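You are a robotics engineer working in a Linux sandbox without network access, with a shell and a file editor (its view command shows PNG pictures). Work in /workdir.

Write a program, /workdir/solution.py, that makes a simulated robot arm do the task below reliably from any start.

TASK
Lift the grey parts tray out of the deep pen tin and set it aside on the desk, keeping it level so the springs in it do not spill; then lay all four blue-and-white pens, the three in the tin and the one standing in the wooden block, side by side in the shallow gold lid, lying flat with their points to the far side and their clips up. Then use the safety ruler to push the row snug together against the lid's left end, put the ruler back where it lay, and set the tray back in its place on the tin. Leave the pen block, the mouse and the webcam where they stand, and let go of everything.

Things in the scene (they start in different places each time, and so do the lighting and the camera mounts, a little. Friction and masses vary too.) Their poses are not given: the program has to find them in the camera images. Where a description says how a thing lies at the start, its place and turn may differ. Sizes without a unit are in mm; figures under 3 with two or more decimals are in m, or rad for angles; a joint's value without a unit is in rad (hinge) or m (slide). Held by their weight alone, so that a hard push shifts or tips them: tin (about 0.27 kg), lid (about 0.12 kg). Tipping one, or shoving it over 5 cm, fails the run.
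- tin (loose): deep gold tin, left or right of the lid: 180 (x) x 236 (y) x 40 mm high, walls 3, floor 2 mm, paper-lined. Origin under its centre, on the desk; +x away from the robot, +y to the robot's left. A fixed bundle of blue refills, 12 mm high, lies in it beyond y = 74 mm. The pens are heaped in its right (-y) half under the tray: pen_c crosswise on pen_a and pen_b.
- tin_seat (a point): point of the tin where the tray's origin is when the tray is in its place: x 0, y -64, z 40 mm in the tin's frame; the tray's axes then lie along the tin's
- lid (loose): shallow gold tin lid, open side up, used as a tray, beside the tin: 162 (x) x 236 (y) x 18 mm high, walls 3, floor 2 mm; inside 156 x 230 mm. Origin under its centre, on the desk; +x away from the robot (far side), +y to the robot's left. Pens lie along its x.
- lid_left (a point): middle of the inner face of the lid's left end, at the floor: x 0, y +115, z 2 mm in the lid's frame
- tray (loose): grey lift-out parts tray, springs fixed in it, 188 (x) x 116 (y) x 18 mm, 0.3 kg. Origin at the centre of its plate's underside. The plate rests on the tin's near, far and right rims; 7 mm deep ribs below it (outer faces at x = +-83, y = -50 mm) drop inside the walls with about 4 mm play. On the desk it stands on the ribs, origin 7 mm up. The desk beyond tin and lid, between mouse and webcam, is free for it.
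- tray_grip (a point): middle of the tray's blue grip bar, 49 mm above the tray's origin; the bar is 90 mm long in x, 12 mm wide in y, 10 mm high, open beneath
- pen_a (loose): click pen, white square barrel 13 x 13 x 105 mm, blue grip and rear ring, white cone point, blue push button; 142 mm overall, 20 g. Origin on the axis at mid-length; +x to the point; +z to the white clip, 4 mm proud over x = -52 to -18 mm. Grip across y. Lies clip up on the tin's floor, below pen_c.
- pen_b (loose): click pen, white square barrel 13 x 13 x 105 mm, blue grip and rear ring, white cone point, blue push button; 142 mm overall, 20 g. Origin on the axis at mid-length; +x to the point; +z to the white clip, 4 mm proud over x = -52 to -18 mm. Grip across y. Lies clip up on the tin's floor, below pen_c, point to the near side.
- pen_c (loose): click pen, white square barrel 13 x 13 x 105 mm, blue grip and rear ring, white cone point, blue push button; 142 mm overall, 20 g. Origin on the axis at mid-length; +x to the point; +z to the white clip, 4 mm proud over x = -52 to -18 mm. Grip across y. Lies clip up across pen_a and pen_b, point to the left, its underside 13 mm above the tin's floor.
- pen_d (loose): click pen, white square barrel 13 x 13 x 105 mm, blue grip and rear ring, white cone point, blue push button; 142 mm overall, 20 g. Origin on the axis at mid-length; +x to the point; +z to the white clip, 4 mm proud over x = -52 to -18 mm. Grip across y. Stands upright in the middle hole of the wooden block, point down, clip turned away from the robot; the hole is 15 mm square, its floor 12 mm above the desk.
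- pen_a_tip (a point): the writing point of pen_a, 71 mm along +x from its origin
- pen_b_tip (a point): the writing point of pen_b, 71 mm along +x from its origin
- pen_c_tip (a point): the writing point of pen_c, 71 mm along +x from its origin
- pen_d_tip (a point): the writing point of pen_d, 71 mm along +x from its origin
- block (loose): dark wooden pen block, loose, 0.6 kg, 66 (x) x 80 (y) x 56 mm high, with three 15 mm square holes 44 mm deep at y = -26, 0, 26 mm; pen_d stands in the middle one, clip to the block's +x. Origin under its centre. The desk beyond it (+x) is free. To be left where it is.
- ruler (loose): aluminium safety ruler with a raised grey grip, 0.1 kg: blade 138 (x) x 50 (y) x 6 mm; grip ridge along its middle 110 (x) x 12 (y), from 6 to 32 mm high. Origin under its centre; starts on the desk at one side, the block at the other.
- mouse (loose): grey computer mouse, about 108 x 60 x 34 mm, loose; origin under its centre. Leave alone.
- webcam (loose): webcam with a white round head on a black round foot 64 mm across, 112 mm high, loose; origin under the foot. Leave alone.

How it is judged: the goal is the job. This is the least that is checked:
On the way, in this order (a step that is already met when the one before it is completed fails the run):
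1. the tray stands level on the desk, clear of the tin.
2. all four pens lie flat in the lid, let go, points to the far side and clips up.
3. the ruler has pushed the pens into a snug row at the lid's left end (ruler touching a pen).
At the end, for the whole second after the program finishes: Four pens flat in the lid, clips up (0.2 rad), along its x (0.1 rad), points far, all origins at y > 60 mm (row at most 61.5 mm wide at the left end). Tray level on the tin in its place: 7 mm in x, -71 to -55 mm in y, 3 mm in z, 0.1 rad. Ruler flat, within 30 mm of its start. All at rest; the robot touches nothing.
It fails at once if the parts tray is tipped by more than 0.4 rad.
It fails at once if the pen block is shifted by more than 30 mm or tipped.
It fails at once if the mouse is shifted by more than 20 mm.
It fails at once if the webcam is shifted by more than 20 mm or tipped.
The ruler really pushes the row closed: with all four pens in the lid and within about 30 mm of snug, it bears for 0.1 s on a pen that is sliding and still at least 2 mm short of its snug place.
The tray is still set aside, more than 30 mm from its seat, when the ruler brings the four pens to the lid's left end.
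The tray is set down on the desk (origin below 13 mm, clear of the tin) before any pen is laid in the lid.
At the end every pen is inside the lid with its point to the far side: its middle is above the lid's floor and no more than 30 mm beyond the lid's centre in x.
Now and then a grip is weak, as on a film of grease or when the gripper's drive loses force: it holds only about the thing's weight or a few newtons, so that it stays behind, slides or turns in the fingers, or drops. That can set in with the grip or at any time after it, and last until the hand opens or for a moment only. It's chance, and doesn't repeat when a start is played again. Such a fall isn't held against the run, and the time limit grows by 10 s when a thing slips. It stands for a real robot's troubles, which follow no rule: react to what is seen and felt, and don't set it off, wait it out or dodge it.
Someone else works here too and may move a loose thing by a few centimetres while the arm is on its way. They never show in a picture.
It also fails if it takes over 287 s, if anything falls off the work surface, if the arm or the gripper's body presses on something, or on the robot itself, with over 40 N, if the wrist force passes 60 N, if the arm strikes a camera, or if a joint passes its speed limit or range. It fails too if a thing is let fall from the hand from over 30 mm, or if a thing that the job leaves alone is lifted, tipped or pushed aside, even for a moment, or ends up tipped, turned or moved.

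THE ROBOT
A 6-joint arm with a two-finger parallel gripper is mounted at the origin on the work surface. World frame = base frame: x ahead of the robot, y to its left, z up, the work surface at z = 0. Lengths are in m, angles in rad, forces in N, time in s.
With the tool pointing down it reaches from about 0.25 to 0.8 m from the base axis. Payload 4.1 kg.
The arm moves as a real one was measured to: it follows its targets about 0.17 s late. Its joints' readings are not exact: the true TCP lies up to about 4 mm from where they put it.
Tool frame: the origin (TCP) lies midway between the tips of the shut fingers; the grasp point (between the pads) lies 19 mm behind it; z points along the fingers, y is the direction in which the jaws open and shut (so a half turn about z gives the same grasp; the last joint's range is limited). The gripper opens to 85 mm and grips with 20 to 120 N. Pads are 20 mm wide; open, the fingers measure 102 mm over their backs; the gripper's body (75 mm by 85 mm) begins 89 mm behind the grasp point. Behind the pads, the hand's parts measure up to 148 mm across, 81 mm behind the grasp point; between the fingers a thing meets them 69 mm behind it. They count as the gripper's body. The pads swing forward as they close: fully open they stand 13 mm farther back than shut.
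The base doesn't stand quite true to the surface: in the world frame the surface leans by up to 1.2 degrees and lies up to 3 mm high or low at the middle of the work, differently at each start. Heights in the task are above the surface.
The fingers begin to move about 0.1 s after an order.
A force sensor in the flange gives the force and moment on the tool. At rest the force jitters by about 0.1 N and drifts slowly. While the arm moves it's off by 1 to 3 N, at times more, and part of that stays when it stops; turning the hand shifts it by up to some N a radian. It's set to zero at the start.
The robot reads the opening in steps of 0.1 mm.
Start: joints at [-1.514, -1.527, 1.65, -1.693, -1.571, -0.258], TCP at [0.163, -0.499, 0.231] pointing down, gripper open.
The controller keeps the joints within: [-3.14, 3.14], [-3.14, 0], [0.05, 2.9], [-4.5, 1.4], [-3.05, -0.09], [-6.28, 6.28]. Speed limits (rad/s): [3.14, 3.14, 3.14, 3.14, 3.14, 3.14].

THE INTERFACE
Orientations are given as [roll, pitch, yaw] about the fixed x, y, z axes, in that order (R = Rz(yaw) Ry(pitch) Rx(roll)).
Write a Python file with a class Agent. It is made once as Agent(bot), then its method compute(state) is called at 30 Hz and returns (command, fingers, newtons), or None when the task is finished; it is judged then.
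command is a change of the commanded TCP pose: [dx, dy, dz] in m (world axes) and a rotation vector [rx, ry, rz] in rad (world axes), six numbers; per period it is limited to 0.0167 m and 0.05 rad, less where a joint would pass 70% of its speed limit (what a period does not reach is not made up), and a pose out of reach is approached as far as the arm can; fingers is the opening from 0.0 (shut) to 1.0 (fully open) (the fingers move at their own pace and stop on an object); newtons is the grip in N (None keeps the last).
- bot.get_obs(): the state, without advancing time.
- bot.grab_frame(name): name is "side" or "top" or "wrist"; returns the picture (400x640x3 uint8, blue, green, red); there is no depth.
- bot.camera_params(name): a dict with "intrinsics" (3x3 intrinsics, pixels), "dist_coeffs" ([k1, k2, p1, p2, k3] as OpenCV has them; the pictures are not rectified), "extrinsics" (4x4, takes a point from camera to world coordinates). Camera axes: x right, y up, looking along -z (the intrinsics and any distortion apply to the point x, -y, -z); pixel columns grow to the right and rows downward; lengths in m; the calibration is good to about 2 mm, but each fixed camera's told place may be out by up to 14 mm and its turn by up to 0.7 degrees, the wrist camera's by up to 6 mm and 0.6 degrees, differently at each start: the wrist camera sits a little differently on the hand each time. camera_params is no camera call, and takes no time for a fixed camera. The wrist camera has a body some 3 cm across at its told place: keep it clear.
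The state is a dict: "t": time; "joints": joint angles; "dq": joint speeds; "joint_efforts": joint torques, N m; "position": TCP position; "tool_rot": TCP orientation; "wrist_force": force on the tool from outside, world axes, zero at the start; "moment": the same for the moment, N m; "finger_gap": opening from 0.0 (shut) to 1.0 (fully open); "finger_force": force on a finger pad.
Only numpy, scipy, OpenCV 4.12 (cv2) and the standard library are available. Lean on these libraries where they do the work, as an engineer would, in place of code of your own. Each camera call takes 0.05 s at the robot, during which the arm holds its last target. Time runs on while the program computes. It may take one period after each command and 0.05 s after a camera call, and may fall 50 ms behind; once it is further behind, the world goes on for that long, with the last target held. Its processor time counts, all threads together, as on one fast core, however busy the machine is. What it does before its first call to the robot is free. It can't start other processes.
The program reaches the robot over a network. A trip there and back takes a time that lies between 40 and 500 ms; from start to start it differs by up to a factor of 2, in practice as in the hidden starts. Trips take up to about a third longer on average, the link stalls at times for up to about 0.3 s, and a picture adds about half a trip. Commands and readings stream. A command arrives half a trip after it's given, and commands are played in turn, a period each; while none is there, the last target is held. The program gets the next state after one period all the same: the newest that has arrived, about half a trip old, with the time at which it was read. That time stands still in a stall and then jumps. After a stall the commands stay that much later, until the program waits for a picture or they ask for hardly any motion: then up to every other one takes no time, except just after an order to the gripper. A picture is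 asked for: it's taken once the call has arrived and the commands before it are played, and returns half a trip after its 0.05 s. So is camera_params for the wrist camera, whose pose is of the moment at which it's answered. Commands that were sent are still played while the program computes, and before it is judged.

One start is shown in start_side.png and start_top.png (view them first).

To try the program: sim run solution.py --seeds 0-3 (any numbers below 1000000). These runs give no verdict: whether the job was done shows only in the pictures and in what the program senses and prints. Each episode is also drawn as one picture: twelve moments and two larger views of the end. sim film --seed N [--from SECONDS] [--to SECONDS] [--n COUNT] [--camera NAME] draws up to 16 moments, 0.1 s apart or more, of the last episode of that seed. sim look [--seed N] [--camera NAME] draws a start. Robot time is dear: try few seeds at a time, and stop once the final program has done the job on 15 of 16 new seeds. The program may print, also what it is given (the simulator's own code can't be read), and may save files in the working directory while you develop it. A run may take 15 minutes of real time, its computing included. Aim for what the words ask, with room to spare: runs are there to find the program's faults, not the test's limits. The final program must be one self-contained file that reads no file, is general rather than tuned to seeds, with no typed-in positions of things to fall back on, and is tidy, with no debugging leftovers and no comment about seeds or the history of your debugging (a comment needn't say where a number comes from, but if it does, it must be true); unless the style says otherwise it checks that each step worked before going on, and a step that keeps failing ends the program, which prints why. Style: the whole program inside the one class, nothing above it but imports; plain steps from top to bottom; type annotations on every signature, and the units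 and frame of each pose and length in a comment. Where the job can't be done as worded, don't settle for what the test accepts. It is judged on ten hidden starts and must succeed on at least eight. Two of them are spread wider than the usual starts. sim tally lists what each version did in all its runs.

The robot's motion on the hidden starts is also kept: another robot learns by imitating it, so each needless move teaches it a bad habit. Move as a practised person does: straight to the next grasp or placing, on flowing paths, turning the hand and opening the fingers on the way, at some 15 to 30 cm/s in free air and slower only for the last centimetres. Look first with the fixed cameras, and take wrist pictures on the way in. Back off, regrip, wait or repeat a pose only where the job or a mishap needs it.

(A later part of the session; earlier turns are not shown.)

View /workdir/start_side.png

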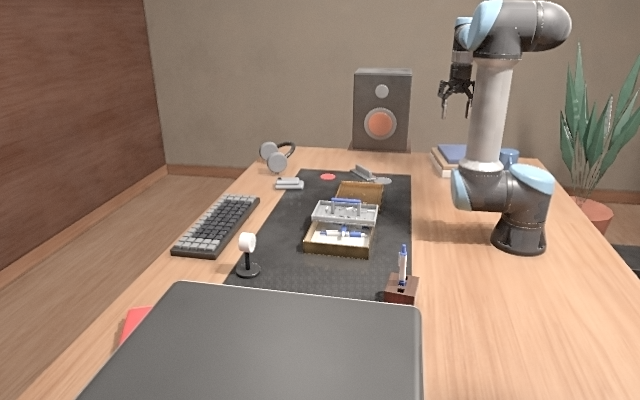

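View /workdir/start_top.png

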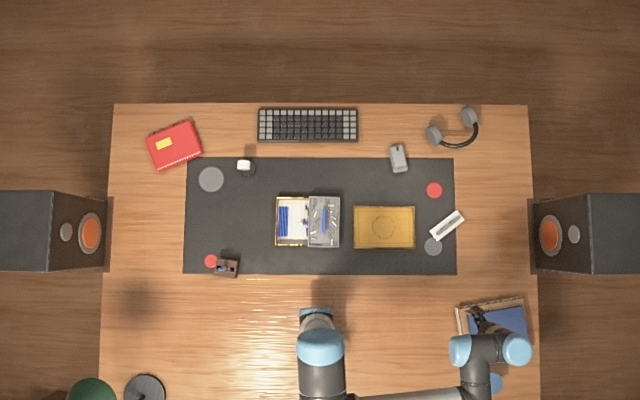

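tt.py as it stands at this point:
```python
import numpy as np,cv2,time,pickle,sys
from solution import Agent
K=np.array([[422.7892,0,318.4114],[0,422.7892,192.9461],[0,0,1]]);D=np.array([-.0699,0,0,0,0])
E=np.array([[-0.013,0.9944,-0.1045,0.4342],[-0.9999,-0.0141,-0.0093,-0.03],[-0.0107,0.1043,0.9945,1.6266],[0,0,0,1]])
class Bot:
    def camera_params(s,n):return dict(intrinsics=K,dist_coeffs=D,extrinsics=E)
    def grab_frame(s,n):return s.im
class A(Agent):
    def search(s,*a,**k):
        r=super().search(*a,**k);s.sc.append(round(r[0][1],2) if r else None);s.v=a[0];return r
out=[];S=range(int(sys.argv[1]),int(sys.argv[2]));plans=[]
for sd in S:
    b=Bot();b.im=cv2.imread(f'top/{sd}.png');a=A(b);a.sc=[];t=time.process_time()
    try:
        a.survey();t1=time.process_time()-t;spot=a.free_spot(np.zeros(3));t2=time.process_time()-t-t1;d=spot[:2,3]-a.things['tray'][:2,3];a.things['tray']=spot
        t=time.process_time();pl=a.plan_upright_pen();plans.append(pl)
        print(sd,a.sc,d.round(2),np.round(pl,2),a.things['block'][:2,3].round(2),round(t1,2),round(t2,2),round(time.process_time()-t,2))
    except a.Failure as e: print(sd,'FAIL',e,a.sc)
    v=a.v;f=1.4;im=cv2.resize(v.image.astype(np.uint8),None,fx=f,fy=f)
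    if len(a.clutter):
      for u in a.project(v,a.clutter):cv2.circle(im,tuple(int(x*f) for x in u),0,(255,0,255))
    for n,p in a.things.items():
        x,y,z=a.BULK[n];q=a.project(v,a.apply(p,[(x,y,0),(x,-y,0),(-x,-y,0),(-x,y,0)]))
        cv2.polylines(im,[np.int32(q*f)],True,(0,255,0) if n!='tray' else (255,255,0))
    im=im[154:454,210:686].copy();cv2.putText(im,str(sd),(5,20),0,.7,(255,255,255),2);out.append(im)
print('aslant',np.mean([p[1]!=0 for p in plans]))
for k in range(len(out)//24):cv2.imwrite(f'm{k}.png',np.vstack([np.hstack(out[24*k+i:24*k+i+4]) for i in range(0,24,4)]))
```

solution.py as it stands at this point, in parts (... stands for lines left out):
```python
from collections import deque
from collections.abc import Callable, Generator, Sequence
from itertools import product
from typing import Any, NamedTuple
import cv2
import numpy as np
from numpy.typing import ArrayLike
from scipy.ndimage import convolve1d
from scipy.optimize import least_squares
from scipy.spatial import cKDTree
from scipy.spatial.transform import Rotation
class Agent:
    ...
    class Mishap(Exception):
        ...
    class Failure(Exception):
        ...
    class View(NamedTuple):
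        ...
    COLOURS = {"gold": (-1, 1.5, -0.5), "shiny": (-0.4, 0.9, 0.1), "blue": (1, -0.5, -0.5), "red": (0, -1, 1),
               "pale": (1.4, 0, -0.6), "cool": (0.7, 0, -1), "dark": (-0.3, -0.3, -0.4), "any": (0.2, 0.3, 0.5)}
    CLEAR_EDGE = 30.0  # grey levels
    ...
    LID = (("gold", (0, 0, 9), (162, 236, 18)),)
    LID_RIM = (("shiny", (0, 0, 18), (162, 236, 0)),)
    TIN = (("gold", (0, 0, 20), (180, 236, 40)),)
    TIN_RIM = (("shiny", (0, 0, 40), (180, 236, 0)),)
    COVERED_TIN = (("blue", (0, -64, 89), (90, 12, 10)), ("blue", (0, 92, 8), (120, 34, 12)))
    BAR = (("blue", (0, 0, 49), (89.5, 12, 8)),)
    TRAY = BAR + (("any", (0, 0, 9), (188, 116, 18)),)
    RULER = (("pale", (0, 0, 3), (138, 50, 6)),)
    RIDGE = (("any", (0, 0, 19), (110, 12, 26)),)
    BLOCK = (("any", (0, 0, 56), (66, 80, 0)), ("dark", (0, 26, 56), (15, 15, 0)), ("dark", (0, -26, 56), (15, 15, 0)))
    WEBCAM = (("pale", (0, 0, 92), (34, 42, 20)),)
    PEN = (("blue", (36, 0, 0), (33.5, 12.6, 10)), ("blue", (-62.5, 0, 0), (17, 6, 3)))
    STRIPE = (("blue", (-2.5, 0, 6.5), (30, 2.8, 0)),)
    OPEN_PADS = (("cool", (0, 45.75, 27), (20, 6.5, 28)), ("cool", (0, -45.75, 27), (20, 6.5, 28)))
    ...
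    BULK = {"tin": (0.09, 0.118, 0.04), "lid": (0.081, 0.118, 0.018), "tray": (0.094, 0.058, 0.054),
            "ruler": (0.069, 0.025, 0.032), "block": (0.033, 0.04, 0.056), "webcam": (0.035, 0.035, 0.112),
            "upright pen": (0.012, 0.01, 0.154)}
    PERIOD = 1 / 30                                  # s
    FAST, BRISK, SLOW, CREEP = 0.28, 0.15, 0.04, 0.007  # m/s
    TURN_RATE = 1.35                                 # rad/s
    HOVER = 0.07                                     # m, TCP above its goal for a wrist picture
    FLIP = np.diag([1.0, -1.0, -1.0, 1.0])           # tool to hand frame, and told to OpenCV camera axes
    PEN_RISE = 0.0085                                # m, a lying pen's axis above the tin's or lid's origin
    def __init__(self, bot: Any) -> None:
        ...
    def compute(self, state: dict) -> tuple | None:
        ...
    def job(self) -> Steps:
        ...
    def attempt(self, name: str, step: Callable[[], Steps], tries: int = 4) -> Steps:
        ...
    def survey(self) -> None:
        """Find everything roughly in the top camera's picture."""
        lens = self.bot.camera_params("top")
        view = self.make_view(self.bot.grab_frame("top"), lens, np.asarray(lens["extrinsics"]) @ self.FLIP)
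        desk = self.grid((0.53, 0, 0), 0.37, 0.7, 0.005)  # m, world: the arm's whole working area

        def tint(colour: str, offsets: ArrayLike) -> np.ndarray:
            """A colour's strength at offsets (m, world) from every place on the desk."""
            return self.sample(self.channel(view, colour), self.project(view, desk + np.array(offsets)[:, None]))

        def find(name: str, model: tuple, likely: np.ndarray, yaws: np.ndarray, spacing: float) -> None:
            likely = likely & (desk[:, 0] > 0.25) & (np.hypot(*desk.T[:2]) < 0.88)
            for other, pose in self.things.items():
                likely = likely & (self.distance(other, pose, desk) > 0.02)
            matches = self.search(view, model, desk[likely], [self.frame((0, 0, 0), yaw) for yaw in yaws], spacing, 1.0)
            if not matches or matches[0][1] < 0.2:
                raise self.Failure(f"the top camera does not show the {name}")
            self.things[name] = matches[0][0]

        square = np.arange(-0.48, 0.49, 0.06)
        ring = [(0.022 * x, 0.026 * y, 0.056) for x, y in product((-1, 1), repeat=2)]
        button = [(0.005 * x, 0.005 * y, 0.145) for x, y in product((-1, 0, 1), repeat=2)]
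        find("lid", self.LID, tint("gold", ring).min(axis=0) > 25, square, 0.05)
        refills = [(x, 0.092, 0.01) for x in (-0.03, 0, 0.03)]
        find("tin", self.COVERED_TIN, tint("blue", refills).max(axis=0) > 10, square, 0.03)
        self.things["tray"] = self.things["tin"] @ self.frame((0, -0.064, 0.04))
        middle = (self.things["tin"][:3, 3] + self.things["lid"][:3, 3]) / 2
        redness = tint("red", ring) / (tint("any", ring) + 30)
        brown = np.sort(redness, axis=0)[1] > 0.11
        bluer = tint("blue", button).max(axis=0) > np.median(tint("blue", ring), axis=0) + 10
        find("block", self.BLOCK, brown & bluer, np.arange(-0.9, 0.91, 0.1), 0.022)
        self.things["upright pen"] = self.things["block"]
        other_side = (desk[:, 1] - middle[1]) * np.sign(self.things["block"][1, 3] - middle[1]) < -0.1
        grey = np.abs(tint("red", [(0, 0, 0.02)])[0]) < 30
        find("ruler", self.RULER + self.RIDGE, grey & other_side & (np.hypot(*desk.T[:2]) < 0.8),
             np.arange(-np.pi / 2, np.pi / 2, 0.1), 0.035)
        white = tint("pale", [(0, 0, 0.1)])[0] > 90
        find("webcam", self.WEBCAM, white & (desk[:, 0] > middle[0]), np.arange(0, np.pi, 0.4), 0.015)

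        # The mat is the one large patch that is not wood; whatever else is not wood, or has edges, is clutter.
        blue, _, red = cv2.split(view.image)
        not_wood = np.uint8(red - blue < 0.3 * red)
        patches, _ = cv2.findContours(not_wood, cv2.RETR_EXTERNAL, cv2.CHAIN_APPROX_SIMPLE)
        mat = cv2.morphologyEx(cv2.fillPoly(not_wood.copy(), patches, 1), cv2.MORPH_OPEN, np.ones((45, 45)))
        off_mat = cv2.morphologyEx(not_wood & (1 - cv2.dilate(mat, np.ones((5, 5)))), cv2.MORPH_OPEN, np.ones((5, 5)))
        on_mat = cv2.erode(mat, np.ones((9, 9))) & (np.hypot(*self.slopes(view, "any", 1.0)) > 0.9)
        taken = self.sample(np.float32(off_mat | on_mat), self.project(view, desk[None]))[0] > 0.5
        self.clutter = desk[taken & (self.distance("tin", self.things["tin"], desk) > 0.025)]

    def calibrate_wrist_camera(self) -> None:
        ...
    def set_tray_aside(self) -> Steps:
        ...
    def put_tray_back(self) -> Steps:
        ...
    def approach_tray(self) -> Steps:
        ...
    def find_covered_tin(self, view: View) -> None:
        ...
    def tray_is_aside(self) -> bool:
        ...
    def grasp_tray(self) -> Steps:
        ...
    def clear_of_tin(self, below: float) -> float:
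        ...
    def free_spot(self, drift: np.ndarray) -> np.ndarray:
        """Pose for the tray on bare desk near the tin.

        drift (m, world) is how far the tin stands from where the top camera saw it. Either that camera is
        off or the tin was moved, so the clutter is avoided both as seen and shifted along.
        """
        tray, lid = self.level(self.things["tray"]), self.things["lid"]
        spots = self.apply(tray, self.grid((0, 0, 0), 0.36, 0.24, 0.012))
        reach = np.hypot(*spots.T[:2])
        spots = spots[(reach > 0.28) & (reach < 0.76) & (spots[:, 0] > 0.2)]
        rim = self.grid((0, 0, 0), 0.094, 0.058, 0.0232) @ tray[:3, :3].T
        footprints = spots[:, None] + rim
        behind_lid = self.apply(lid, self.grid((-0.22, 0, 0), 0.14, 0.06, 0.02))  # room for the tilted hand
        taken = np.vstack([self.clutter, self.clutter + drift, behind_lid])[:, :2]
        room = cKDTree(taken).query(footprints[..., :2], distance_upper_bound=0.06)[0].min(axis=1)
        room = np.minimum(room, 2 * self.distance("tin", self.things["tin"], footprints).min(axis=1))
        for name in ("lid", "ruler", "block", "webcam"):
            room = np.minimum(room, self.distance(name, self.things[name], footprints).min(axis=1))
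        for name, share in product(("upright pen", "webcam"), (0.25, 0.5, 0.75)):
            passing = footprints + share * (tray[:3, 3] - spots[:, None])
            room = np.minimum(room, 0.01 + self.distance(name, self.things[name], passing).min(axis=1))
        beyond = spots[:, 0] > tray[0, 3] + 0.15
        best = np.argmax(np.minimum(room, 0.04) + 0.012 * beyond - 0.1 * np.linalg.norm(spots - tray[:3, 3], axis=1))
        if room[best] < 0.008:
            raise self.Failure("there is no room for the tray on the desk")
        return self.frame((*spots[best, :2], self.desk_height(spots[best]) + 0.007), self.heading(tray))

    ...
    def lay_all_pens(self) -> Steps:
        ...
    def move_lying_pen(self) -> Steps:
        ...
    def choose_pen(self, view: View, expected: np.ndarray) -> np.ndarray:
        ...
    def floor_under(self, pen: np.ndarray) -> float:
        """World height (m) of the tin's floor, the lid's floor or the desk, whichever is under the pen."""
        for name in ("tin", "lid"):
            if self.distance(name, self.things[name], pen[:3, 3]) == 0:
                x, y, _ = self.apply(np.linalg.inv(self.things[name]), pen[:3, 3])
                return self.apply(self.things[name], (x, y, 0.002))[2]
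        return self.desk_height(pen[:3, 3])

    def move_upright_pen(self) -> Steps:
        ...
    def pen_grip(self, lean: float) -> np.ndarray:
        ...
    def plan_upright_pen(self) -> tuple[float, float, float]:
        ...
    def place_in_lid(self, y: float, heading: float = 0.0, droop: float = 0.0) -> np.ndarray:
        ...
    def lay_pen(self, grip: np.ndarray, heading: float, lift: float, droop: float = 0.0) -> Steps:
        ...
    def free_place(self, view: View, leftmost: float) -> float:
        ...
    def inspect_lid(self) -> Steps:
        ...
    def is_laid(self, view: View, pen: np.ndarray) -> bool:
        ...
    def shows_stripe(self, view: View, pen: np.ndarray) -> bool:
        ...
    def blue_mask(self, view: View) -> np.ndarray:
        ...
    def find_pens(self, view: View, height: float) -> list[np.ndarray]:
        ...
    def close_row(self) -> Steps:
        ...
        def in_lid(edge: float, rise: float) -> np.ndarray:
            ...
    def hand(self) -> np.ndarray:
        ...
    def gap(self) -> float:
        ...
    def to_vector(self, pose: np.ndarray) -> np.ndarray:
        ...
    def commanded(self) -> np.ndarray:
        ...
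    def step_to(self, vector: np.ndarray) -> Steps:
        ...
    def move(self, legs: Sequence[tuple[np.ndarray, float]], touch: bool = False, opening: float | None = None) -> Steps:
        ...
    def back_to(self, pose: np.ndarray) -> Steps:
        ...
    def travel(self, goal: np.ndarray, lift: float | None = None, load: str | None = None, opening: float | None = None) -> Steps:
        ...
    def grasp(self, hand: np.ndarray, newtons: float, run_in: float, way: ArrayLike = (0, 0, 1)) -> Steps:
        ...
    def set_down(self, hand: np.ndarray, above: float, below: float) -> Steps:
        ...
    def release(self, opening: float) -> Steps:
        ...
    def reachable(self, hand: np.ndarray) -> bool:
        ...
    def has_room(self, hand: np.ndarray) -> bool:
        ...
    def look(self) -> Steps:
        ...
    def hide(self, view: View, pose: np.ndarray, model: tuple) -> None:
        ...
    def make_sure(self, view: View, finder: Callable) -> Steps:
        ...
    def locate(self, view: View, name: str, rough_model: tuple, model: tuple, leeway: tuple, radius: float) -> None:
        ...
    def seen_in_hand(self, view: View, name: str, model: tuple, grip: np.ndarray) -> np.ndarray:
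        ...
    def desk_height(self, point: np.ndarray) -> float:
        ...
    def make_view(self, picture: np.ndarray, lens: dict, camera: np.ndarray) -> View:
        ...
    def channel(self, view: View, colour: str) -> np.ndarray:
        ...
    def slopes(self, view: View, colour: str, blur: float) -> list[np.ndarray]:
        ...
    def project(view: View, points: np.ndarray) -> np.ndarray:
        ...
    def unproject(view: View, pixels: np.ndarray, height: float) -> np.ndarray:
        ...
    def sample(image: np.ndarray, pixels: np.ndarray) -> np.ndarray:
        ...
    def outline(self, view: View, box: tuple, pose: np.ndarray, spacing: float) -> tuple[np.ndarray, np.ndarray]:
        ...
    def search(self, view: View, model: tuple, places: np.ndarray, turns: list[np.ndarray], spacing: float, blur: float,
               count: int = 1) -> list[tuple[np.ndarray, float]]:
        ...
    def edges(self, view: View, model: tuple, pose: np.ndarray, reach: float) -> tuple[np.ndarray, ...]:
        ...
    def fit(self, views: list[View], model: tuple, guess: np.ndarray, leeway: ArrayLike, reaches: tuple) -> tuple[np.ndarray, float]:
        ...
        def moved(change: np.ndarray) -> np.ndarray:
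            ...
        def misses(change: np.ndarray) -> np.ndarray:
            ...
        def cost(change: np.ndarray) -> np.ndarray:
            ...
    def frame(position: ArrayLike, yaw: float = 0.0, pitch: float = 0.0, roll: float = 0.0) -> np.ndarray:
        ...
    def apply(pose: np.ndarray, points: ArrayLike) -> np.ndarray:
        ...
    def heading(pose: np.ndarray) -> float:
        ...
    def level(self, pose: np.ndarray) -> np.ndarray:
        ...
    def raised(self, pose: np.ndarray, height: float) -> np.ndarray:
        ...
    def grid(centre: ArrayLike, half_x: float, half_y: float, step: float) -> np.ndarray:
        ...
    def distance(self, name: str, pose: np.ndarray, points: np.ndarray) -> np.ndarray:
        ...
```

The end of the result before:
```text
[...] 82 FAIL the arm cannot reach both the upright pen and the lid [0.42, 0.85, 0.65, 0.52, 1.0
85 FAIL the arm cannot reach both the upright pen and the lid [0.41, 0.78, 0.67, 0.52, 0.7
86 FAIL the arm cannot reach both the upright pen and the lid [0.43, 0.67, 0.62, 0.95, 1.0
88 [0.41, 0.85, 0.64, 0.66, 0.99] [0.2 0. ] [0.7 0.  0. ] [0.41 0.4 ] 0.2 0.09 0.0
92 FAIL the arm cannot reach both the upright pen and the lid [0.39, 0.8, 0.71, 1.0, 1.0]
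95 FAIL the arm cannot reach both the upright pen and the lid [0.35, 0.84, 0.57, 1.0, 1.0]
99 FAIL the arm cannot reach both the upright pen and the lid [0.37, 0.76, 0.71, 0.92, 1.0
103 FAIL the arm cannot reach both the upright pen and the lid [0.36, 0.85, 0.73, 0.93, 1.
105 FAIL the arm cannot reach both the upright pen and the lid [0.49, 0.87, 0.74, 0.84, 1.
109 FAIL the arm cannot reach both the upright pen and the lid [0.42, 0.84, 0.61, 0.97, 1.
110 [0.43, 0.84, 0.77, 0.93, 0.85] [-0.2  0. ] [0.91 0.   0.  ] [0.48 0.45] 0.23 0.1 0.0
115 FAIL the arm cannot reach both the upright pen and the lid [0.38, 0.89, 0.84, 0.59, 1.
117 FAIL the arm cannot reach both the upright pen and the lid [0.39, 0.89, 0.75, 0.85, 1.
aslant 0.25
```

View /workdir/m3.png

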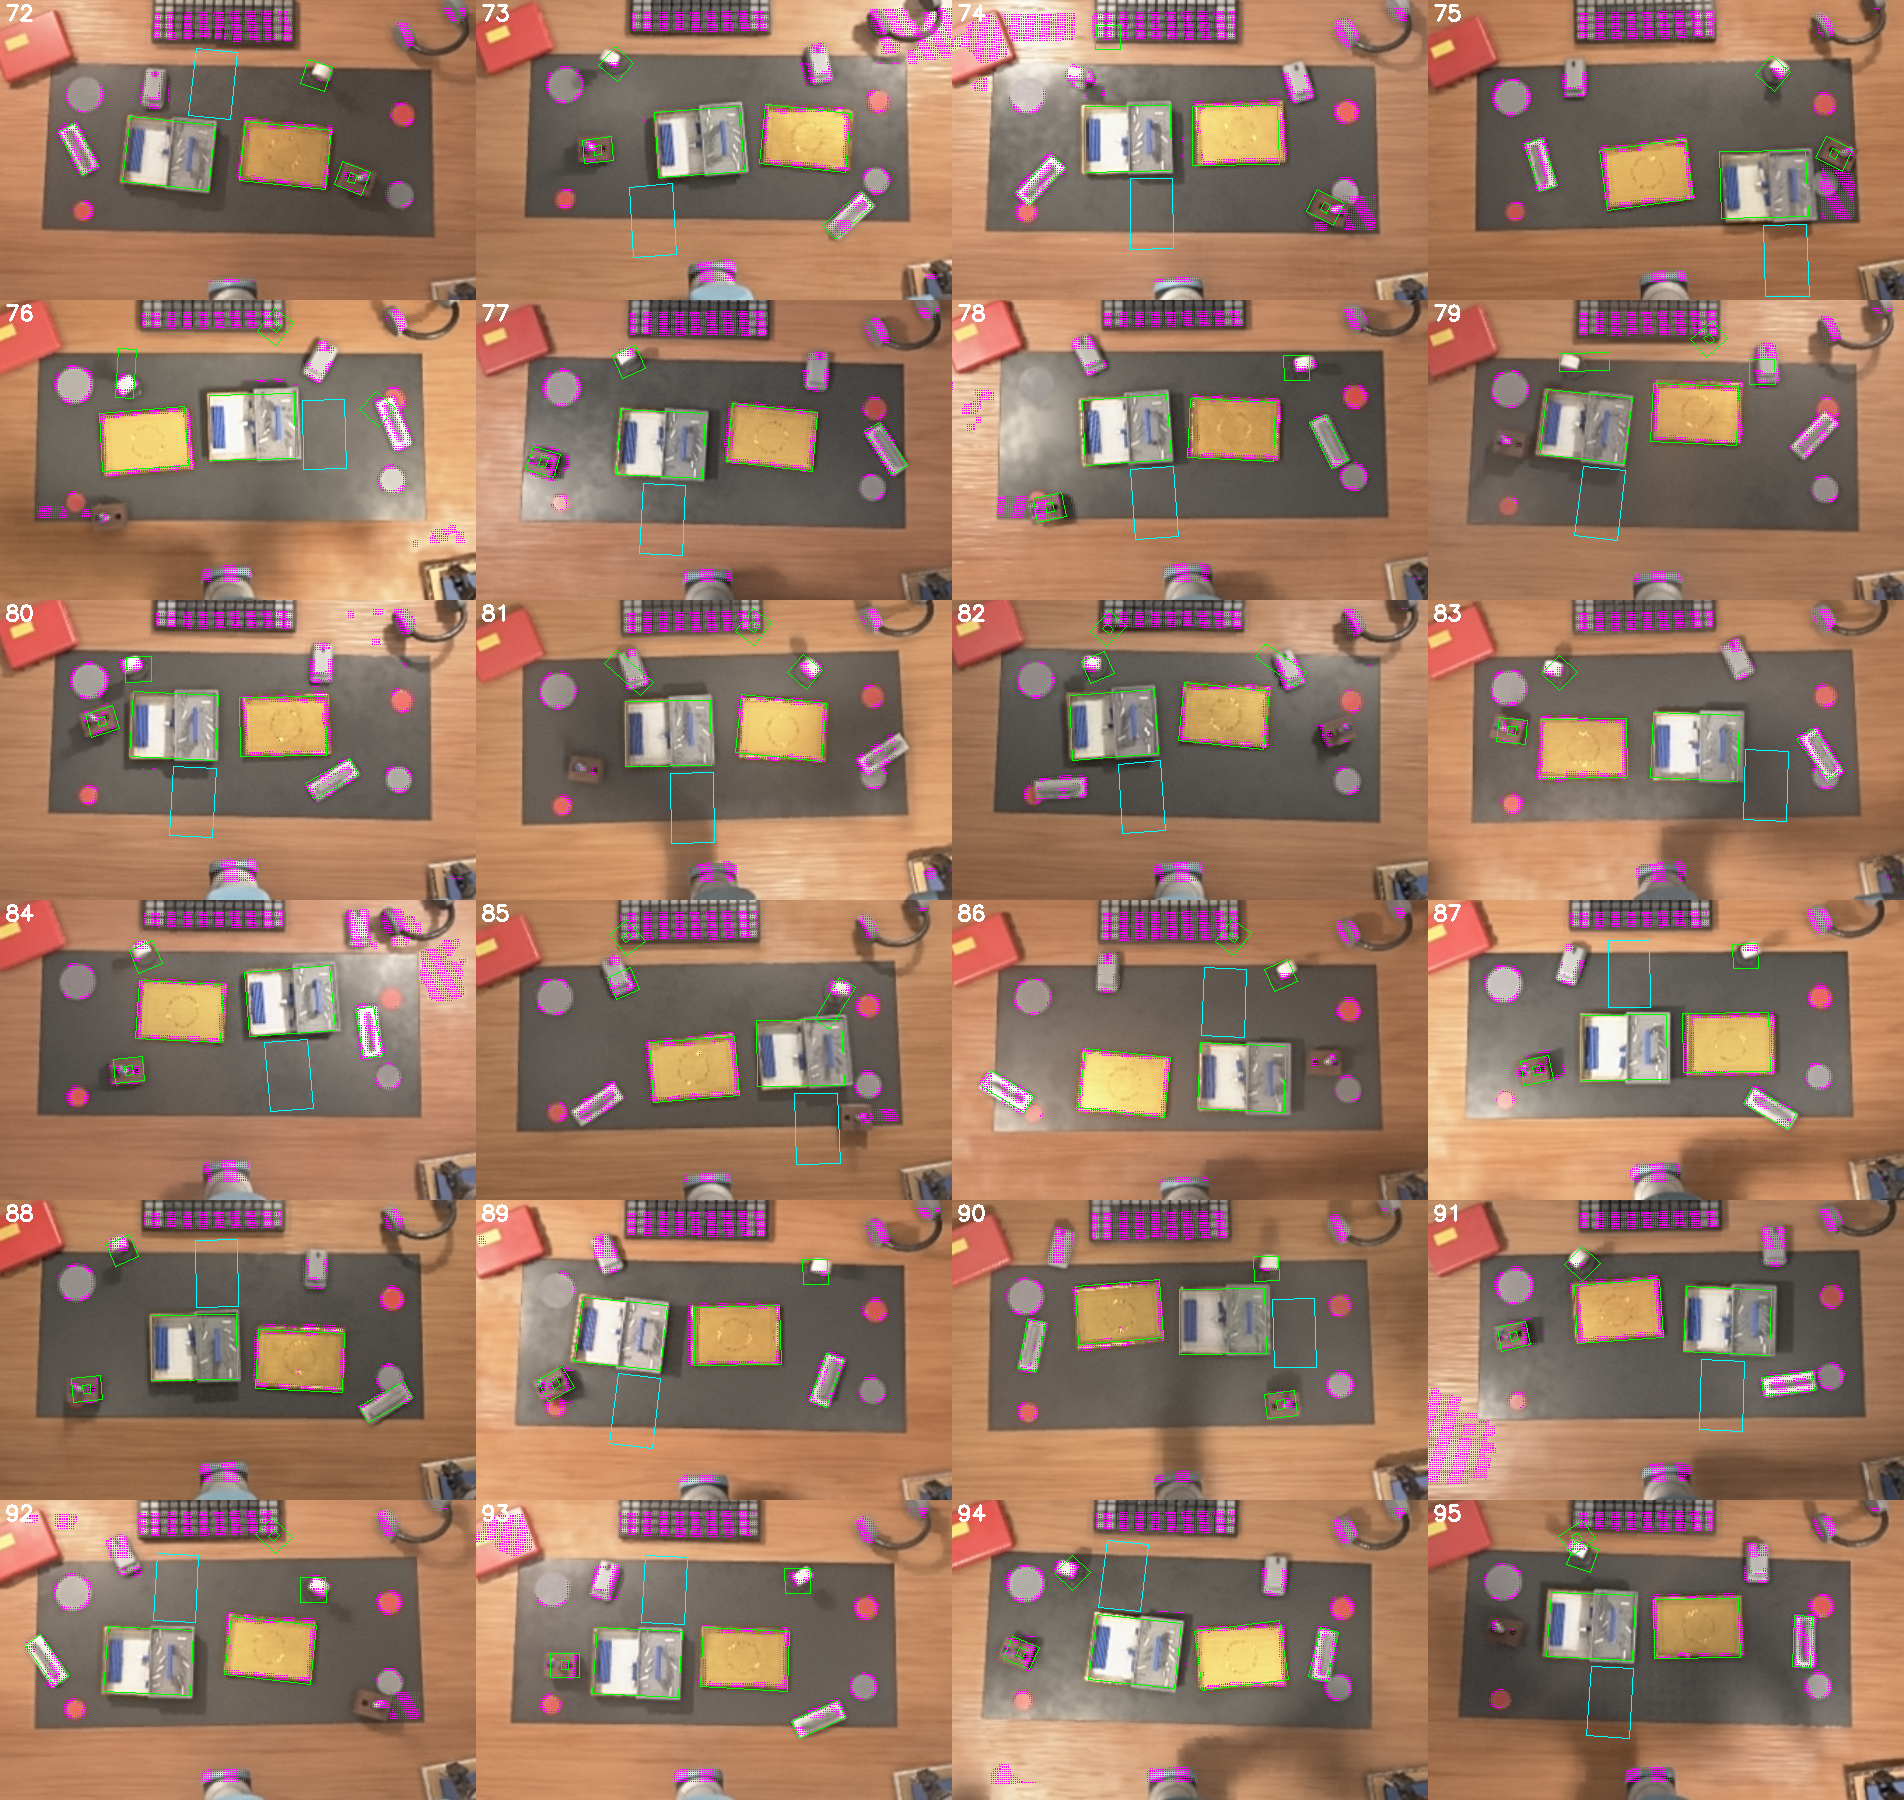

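```bash
cd /workdir; python3 - <<'E'
s=open('solution.py').read()
def rep(a,b,n=1):
    global s
    assert s.count(a)>=1,a
    s=s.replace(a,b)
rep('''        redness = tint("red", ring) / (tint("any", ring) + 30)
        brown = np.sort(redness, axis=0)[1] > 0.11
''','''        beside = (desk[:, 0] < middle[0] + 0.2) & (np.abs(desk[:, 1] - middle[1]) > 0.12) & (np.hypot(*desk.T[:2]) < 0.84)
        light = tint("any", ring)
        brown = (np.min(tint("red", ring) / (light + 30), axis=0) > 0.08) & (light.max(axis=0) < 1.6 * light.min(axis=0) + 10)
''')
rep('brown & bluer','beside & brown & bluer')
rep('''np.sign(self.things["block"][1, 3] - middle[1]) < -0.1''','''(self.things["block"][1, 3] - middle[1]) < 0''')
rep('''grey & other_side & (np.hypot(*desk.T[:2]) < 0.8),
             np''','''beside & grey & other_side, np''')
rep('''white & (desk[:, 0] > middle[0])''','''white & (desk[:, 0] > middle[0] + 0.08)''')
rep('> 90\n','> 120\n')
rep('''self.clutter = desk[taken & (self.distance("tin", self.things["tin"], desk) > 0.025)]''',
'''for name in ("tin", "lid"):
            taken &= self.distance(name, self.things[name], desk) > 0.025
        self.clutter = desk[taken]''')
rep('''room = np.minimum(room, 2 * self.distance("tin", self.things["tin"], footprints).min(axis=1))''','''room = np.minimum(room, 1.6 * self.distance("tin", self.things["tin"], footprints).min(axis=1))''')
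open('solution.py','w').write(s)
s=open('tt.py').read()
rep("s.v=a[0];return r","""s.v=a[0]
        if r:
            g=a[2][np.linalg.norm(a[2]-r[0][0][:3,3],axis=1)>.06];q=super().search(a[0],a[1],g,*a[3:]);s.sc2.append(round(q[0][1],2) if q else 0)
        return r""")
rep("a.sc=[];","a.sc=[];a.sc2=[];")
rep("print(sd,a.sc,d","if min(np.subtract(a.sc,a.sc2)[:4])<.15 or pl[2]:print(sd,a.sc,a.sc2,d")
open('tt.py','w').write(s)
E
OMP_NUM_THREADS=1 python3 tt.py 0 120
```

```text
0 [0.52, 0.86, 0.63, 0.97, 1.0] [0.35, 0.33, 0.53, 0.54, 0.81] [0.22 0.08] [0.7 0.  0. ] [0.45 0.46] 0.25 0.09 0.0
2 [0.49, 0.79, 0.77, 0.9, 0.99] [0.34, 0.3, 0.61, 0.61, 0.69] [0.21 0.02] [ 1.19 -0.85  0.15] [0.59 0.43] 0.23 0.09 0.01
4 [0.37, 0.83, 0.78, 0.99, 1.0] [0.28, 0.26, 0.38, 0.54, 0.79] [-0.21  0.05] [0.7 0.  0. ] [0.55 0.32] 0.21 0.09 0.0
6 [0.34, 0.76, 0.84, 0.95, 1.0] [0.26, 0.29, 0.38, 0.56, 0.73] [-0.22 -0.01] [0.91 0.   0.  ] [0.45 0.47] 0.28 0.11 0.0
8 [0.42, 0.78, 0.72, 0.9, 1.0] [0.32, 0.24, 0.47, 0.54, 0.79] [0.22 0.06] [0.7 0.  0. ] [0.38 0.37] 0.22 0.09 0.0
10 [0.48, 0.8, 0.59, 0.94, 1.0] [0.34, 0.3, 0.31, 0.6, 0.72] [-0.21  0.03] [0.7 0.  0. ] [0.46 0.44] 0.23 0.09 0.0
11 [0.34, 0.85, 0.8, 0.88, 1.0] [0.3, 0.27, 0.38, 0.56, 0.86] [0.23 0.13] [0.7 0.  0. ] [0.4  0.38] 0.19 0.07 0.0
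14 [0.57, 0.82, 0.58, 0.88, 1.0] [0.3, 0.36, 0.45, 0.54, 0.74] [-0.22 -0.01] [1.05 0.85 0.  ] [0.58 0.45] 0.22 0.08 0.0
15 [0.44, 0.77, 0.63, 0.9, 1.0] [0.36, 0.29, 0.34, 0.49, 0.85] [-0.2   0.12] [0.7 0.  0. ] [ 0.36 -0.39] 0.3 0.07 0.0
17 [0.45, 0.76, 0.68, 0.98, 1.0] [0.33, 0.27, 0.36, 0.54, 0.7] [-0.21  0.04] [0.7 0.  0. ] [ 0.35 -0.41] 0.21 0.08 0.0
19 [0.4, 0.72, 0.37, 0.99, 1.0] [0.2, 0.25, 0.32, 0.53, 0.6] [-0.22  0.01] [0.7 0.  0. ] [0.38 0.46] 0.34 0.08 0.0
20 [0.31, 0.82, 0.39, 0.92, 1.0] [0.18, 0.32, 0.36, 0.48, 0.79] [ 0.19 -0.13] [0.7 0.  0. ] [ 0.26 -0.67] 0.26 0.1 0.0
21 [0.45, 0.75, 0.62, 0.98, 1.0] [0.37, 0.27, 0.55, 0.44, 0.77] [-0.21  0.03] [0.7 0.  0. ] [ 0.38 -0.41] 0.21 0.08 0.0
23 [0.41, 0.86, 0.8, 0.89, 0.9] [0.37, 0.33, 0.27, 0.5, 0.76] [-0.21  0.03] [0.98 0.85 0.  ] [ 0.47 -0.44] 0.22 0.09 0.0
25 [0.5, 0.76, 0.6, 0.82, 1.0] [0.36, 0.26, 0.32, 0.57, 0.81] [-0.22  0.01] [0.7 0.  0. ] [0.38 0.38] 0.22 0.08 0.0
26 [0.35, 0.73, 0.64, 0.9, 1.0] [0.26, 0.26, 0.26, 0.7, 0.8] [-0.22  0.  ] [0.7 0.  0. ] [ 0.52 -0.4 ] 0.24 0.09 0.0
28 [0.44, 0.85, 0.72, 0.93, 1.0] [0.37, 0.39, 0.36, 0.65, 0.8] [-0.21  0.03] [0.7 0.  0. ] [0.39 0.35] 0.22 0.09 0.0
29 [0.47, 0.86, 0.92, 0.88, 1.0] [0.36, 0.3, 0.39, 0.41, 0.84] [ 0.03 -0.15] [0.7 0.  0. ] [0.44 0.45] 0.29 0.11 0.0
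30 [0.43, 0.76, 0.64, 0.98, 1.0] [0.29, 0.25, 0.33, 0.58, 0.72] [-0.22  0.07] [0.7 0.  0. ] [0.36 0.36] 0.22 0.08 0.0
31 [0.36, 0.86, 0.4, 0.88, 1.0] [0.21, 0.34, 0.39, 0.63, 0.73] [-0.22  0.  ] [0.7 0.  0. ] [ 0.47 -0.36] 0.24 0.1 0.0
32 [0.33, 0.78, 0.65, 0.9, 1.0] [0.19, 0.32, 0.37, 0.57, 0.71] [-0.22  0.01] [0.7 0.  0. ] [ 0.36 -0.39] 0.23 0.09 0.0
34 [0.31, 0.81, 0.5, 0.94, 0.89] [0.24, 0.29, 0.29, 0.46, 0.38] [-0.22  0.  ] [0.7 0.  0. ] [0.52 0.38] 0.25 0.09 0.0
36 [0.37, 0.85, 0.87, 0.88, 1.0] [0.3, 0.35, 0.41, 0.49, 0.79] [0.22 0.13] [0.77 0.85 0.  ] [ 0.41 -0.43] 0.21 0.08 0.0
37 [0.29, 0.85, 0.79, 0.93, 1.0] [0.22, 0.36, 0.41, 0.62, 0.82] [-0.22 -0.01] [0.77 0.   0.  ] [ 0.52 -0.37] 0.23 0.1 0.0
38 [0.38, 0.8, 0.6, 0.89, 1.0] [0.31, 0.31, 0.31, 0.6, 0.5] [0.22 0.01] [0.7 0.  0. ] [0.46 0.36] 0.2 0.07 0.0
41 [0.27, 0.84, 0.5, 0.89, 0.99] [0.23, 0.29, 0.29, 0.51, 0.83] [0.21 0.12] [0.7 0.  0. ] [0.35 0.41] 0.2 0.08 0.0
42 [0.36, 0.84, 0.78, 0.93, 1.0] [0.28, 0.28, 0.4, 0.45, 0.78] [-0.22  0.  ] [0.7 0.  0. ] [ 0.48 -0.33] 0.21 0.09 0.0
43 [0.42, 0.86, 0.81, 0.93, 1.0] [0.29, 0.27, 0.38, 0.5, 0.74] [0.22 0.11] [0.77 0.   0.  ] [0.51 0.44] 0.22 0.09 0.0
45 [0.38, 0.83, 0.61, 0.94, 1.0] [0.33, 0.25, 0.4, 0.6, 0.55] [-0.22 -0.  ] [0.77 0.   0.  ] [ 0.38 -0.47] 0.23 0.07 0.0
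46 [0.42, 0.87, 0.89, 0.96, 1.0] [0.32, 0.32, 0.48, 0.63, 0.69] [-0.22  0.  ] [0.7 0.  0. ] [0.4  0.33] 0.23 0.09 0.0
47 [0.51, 0.87, 0.78, 0.99, 1.0] [0.43, 0.35, 0.41, 0.5, 0.82] [-0.01 -0.14] [ 1.26 -0.85  0.15] [ 0.58 -0.45] 0.21 0.08 0.01
48 [0.43, 0.8, 0.75, 0.9, 1.0] [0.32, 0.29, 0.34, 0.52, 0.85] [-0.22  0.  ] [0.91 0.   0.  ] [ 0.46 -0.43] 0.22 0.08 0.0
49 [0.42, 0.75, 0.56, 0.95, 0.97] [0.27, 0.26, 0.35, 0.5, 0.71] [-0.22  0.01] [0.77 0.   0.  ] [ 0.42 -0.5 ] 0.39 0.08 0.0
50 [0.33, 0.88, 0.83, 0.96, 1.0] [0.26, 0.29, 0.36, 0.51, 0.73] [0.21 0.27] [0.7 0.  0. ] [ 0.41 -0.27] 0.22 0.1 0.0
56 [0.46, 0.84, 0.55, 0.9, 1.0] [0.34, 0.32, 0.35, 0.48, 0.76] [-0.22 -0.01] [0.7 0.  0. ] [ 0.57 -0.35] 0.21 0.08 0.0
57 [0.4, 0.78, 0.94, 0.98, 1.0] [0.34, 0.32, 0.36, 0.56, 0.79] [-0.22  0.01] [0.7 0.  0. ] [0.38 0.26] 0.25 0.08 0.0
58 [0.36, 0.76, 0.62, 0.89, 1.0] [0.22, 0.3, 0.37, 0.5, 0.77] [-0.22  0.01] [0.91 0.   0.  ] [0.55 0.38] 0.18 0.08 0.0
62 [0.41, 0.88, 0.66, 0.89, 1.0] [0.21, 0.35, 0.32, 0.59, 0.8] [-0.22  0.01] [0.98 0.   0.15] [ 0.54 -0.37] 0.21 0.09 0.01
63 [0.34, 0.79, 0.6, 0.96, 0.99] [0.24, 0.27, 0.37, 0.46, 0.73] [-0.22  0.07] [0.7 0.  0. ] [ 0.41 -0.38] 0.21 0.09 0.0
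64 [0.34, 0.84, 0.93, 0.94, 1.0] [0.23, 0.29, 0.38, 0.55, 0.72] [ 0.23 -0.07] [1.12 0.85 0.  ] [0.51 0.48] 0.21 0.09 0.0
68 [0.36, 0.84, 0.53, 0.97, 1.0] [0.29, 0.32, 0.32, 0.49, 0.68] [-0.22  0.  ] [0.7 0.  0. ] [0.4  0.32] 0.19 0.08 0.0
69 [0.34, 0.74, 0.8, 0.72, 1.0] [0.25, 0.25, 0.4, 0.39, 0.23] [-0.22  0.  ] [1.05 0.85 0.  ] [ 0.51 -0.42] 0.18 0.07 0.0
70 [0.42, 0.75, 0.67, 0.9, 1.0] [0.31, 0.27, 0.37, 0.53, 0.8] [0.21 0.13] [0.7 0.  0. ] [ 0.46 -0.36] 0.19 0.08 0.0
71 [0.35, 0.51, 0.44, 0.99, 0.98] [0.25, 0.2, 0.39, 0.49, 0.46] [0.22 0.18] [1.19 0.85 0.3 ] [ 0.56 -0.46] 0.2 0.07 0.01
76 [0.42, 0.84, 0.56, 0.98, 1.0] [0.32, 0.34, 0.4, 0.57, 0.76] [-0.02 -0.14] [0.7 0.  0. ] [0.34 0.32] 0.3 0.1 0.0
78 [0.32, 0.85, 0.77, 0.81, 1.0] [0.18, 0.33, 0.24, 0.5, 0.79] [-0.22 -0.01] [0.7 0.  0. ] [0.36 0.36] 0.21 0.09 0.0
79 [0.3, 0.79, 0.54, 0.89, 1.0] [0.16, 0.32, 0.43, 0.54, 0.81] [-0.21  0.03] [0.84 0.   0.  ] [0.54 0.4 ] 0.28 0.08 0.0
80 [0.43, 0.81, 0.82, 0.84, 1.0] [0.21, 0.35, 0.45, 0.63, 0.86] [-0.22  0.01] [1.19 0.85 0.15] [0.6  0.36] 0.22 0.08 0.01
81 [0.36, 0.71, 0.58, 0.86, 1.0] [0.19, 0.3, 0.46, 0.55, 0.78] [-0.22  0.  ] [0.7 0.  0. ] [0.46 0.32] 0.21 0.09 0.0
83 [0.34, 0.81, 0.67, 0.93, 1.0] [0.26, 0.29, 0.43, 0.49, 0.75] [-0.13 -0.14] [1.05 0.85 0.  ] [0.57 0.4 ] 0.21 0.09 0.0
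84 [0.41, 0.8, 0.72, 0.95, 1.0] [0.39, 0.33, 0.36, 0.53, 0.86] [-0.22  0.07] [0.7 0.  0. ] [0.46 0.28] 0.21 0.07 0.0
85 [0.41, 0.78, 0.61, 0.92, 1.0] [0.32, 0.23, 0.42, 0.56, 0.78] [-0.22  0.11] [0.56 0.   0.  ] [ 0.33 -0.39] 0.24 0.07 0.0
87 [0.4, 0.81, 0.75, 0.94, 1.0] [0.26, 0.31, 0.3, 0.6, 0.81] [0.2 0. ] [0.7 0.  0. ] [0.46 0.34] 0.21 0.09 0.0
90 [0.37, 0.74, 0.81, 0.73, 1.0] [0.28, 0.27, 0.39, 0.45, 0.79] [-0.02 -0.13] [0.7 0.  0. ] [ 0.36 -0.26] 0.21 0.09 0.0
91 [0.35, 0.86, 0.83, 1.0, 1.0] [0.29, 0.31, 0.36, 0.62, 0.54] [-0.21  0.08] [1.12 0.85 0.15] [0.56 0.4 ] 0.21 0.08 0.01
96 [0.49, 0.68, 0.66, 0.83, 1.0] [0.35, 0.21, 0.32, 0.62, 0.79] [-0.22  0.01] [1.05 0.   0.15] [ 0.49 -0.49] 0.34 0.08 0.01
97 [0.38, 0.83, 0.79, 0.87, 1.0] [0.31, 0.29, 0.41, 0.56, 0.75] [-0.22 -0.01] [ 1.12 -0.85  0.  ] [0.58 0.4 ] 0.24 0.09 0.01
101 [0.52, 0.9, 0.87, 0.84, 1.0] [0.26, 0.36, 0.5, 0.63, 0.72] [-0.22  0.17] [1.19 0.   0.3 ] [ 0.54 -0.49] 0.31 0.09 0.01
102 [0.44, 0.74, 0.84, 0.91, 0.91] [0.37, 0.26, 0.33, 0.58, 0.7] [-0.22  0.01] [1.12 0.85 0.15] [ 0.54 -0.44] 0.3 0.07 0.01
104 [0.4, 0.83, 0.74, 0.91, 1.0] [0.36, 0.36, 0.36, 0.59, 0.78] [-0.06 -0.14] [0.7 0.  0. ] [0.43 0.46] 0.28 0.1 0.0
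107 [0.42, 0.81, 0.86, 0.98, 1.0] [0.34, 0.31, 0.41, 0.54, 0.79] [-0.22  0.  ] [0.98 0.85 0.  ] [ 0.56 -0.34] 0.21 0.09 0.0
108 [0.47, 0.91, 0.8, 0.96, 1.0] [0.34, 0.29, 0.39, 0.51, 0.79] [0.23 0.09] [0.84 0.85 0.  ] [0.44 0.44] 0.18 0.07 0.0
111 [0.36, 0.83, 0.76, 0.99, 1.0] [0.26, 0.28, 0.35, 0.63, 0.81] [-0.22  0.05] [0.7 0.  0. ] [0.44 0.4 ] 0.2 0.09 0.0
112 [0.39, 0.86, 0.83, 0.89, 1.0] [0.36, 0.31, 0.34, 0.5, 0.76] [-0.21  0.03] [ 0.98 -0.85  0.  ] [0.52 0.38] 0.21 0.08 0.01
113 [0.34, 0.78, 0.71, 0.83, 1.0] [0.28, 0.27, 0.36, 0.5, 0.8] [-0.22  0.06] [0.7 0.  0. ] [ 0.4  -0.41] 0.3 0.07 0.0
114 [0.35, 0.87, 0.88, 0.86, 1.0] [0.2, 0.33, 0.47, 0.6, 0.74] [-0.22  0.  ] [0.7 0.  0. ] [0.4  0.31] 0.22 0.1 0.0
116 [0.37, 0.84, 0.89, 0.93, 1.0] [0.29, 0.27, 0.36, 0.52, 0.77] [-0.22 -0.01] [1.19 0.   0.3 ] [0.54 0.47] 0.22 0.09 0.02
117 [0.39, 0.89, 0.64, 0.85, 1.0] [0.34, 0.38, 0.39, 0.45, 0.79] [0.23 0.18] [0.42 0.   0.  ] [0.5  0.36] 0.24 0.1 0.0
118 [0.39, 0.86, 0.83, 0.89, 1.0] [0.24, 0.32, 0.28, 0.57, 0.8] [-0.22  0.  ] [1.26 0.   0.3 ] [ 0.57 -0.49] 0.35 0.1 0.01
119 [0.41, 0.89, 0.82, 0.96, 1.0] [0.36, 0.33, 0.39, 0.58, 0.85] [-0.21  0.06] [1.05 0.   0.15] [0.5  0.46] 0.26 0.09 0.01
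aslant 0.18333333333333332
```

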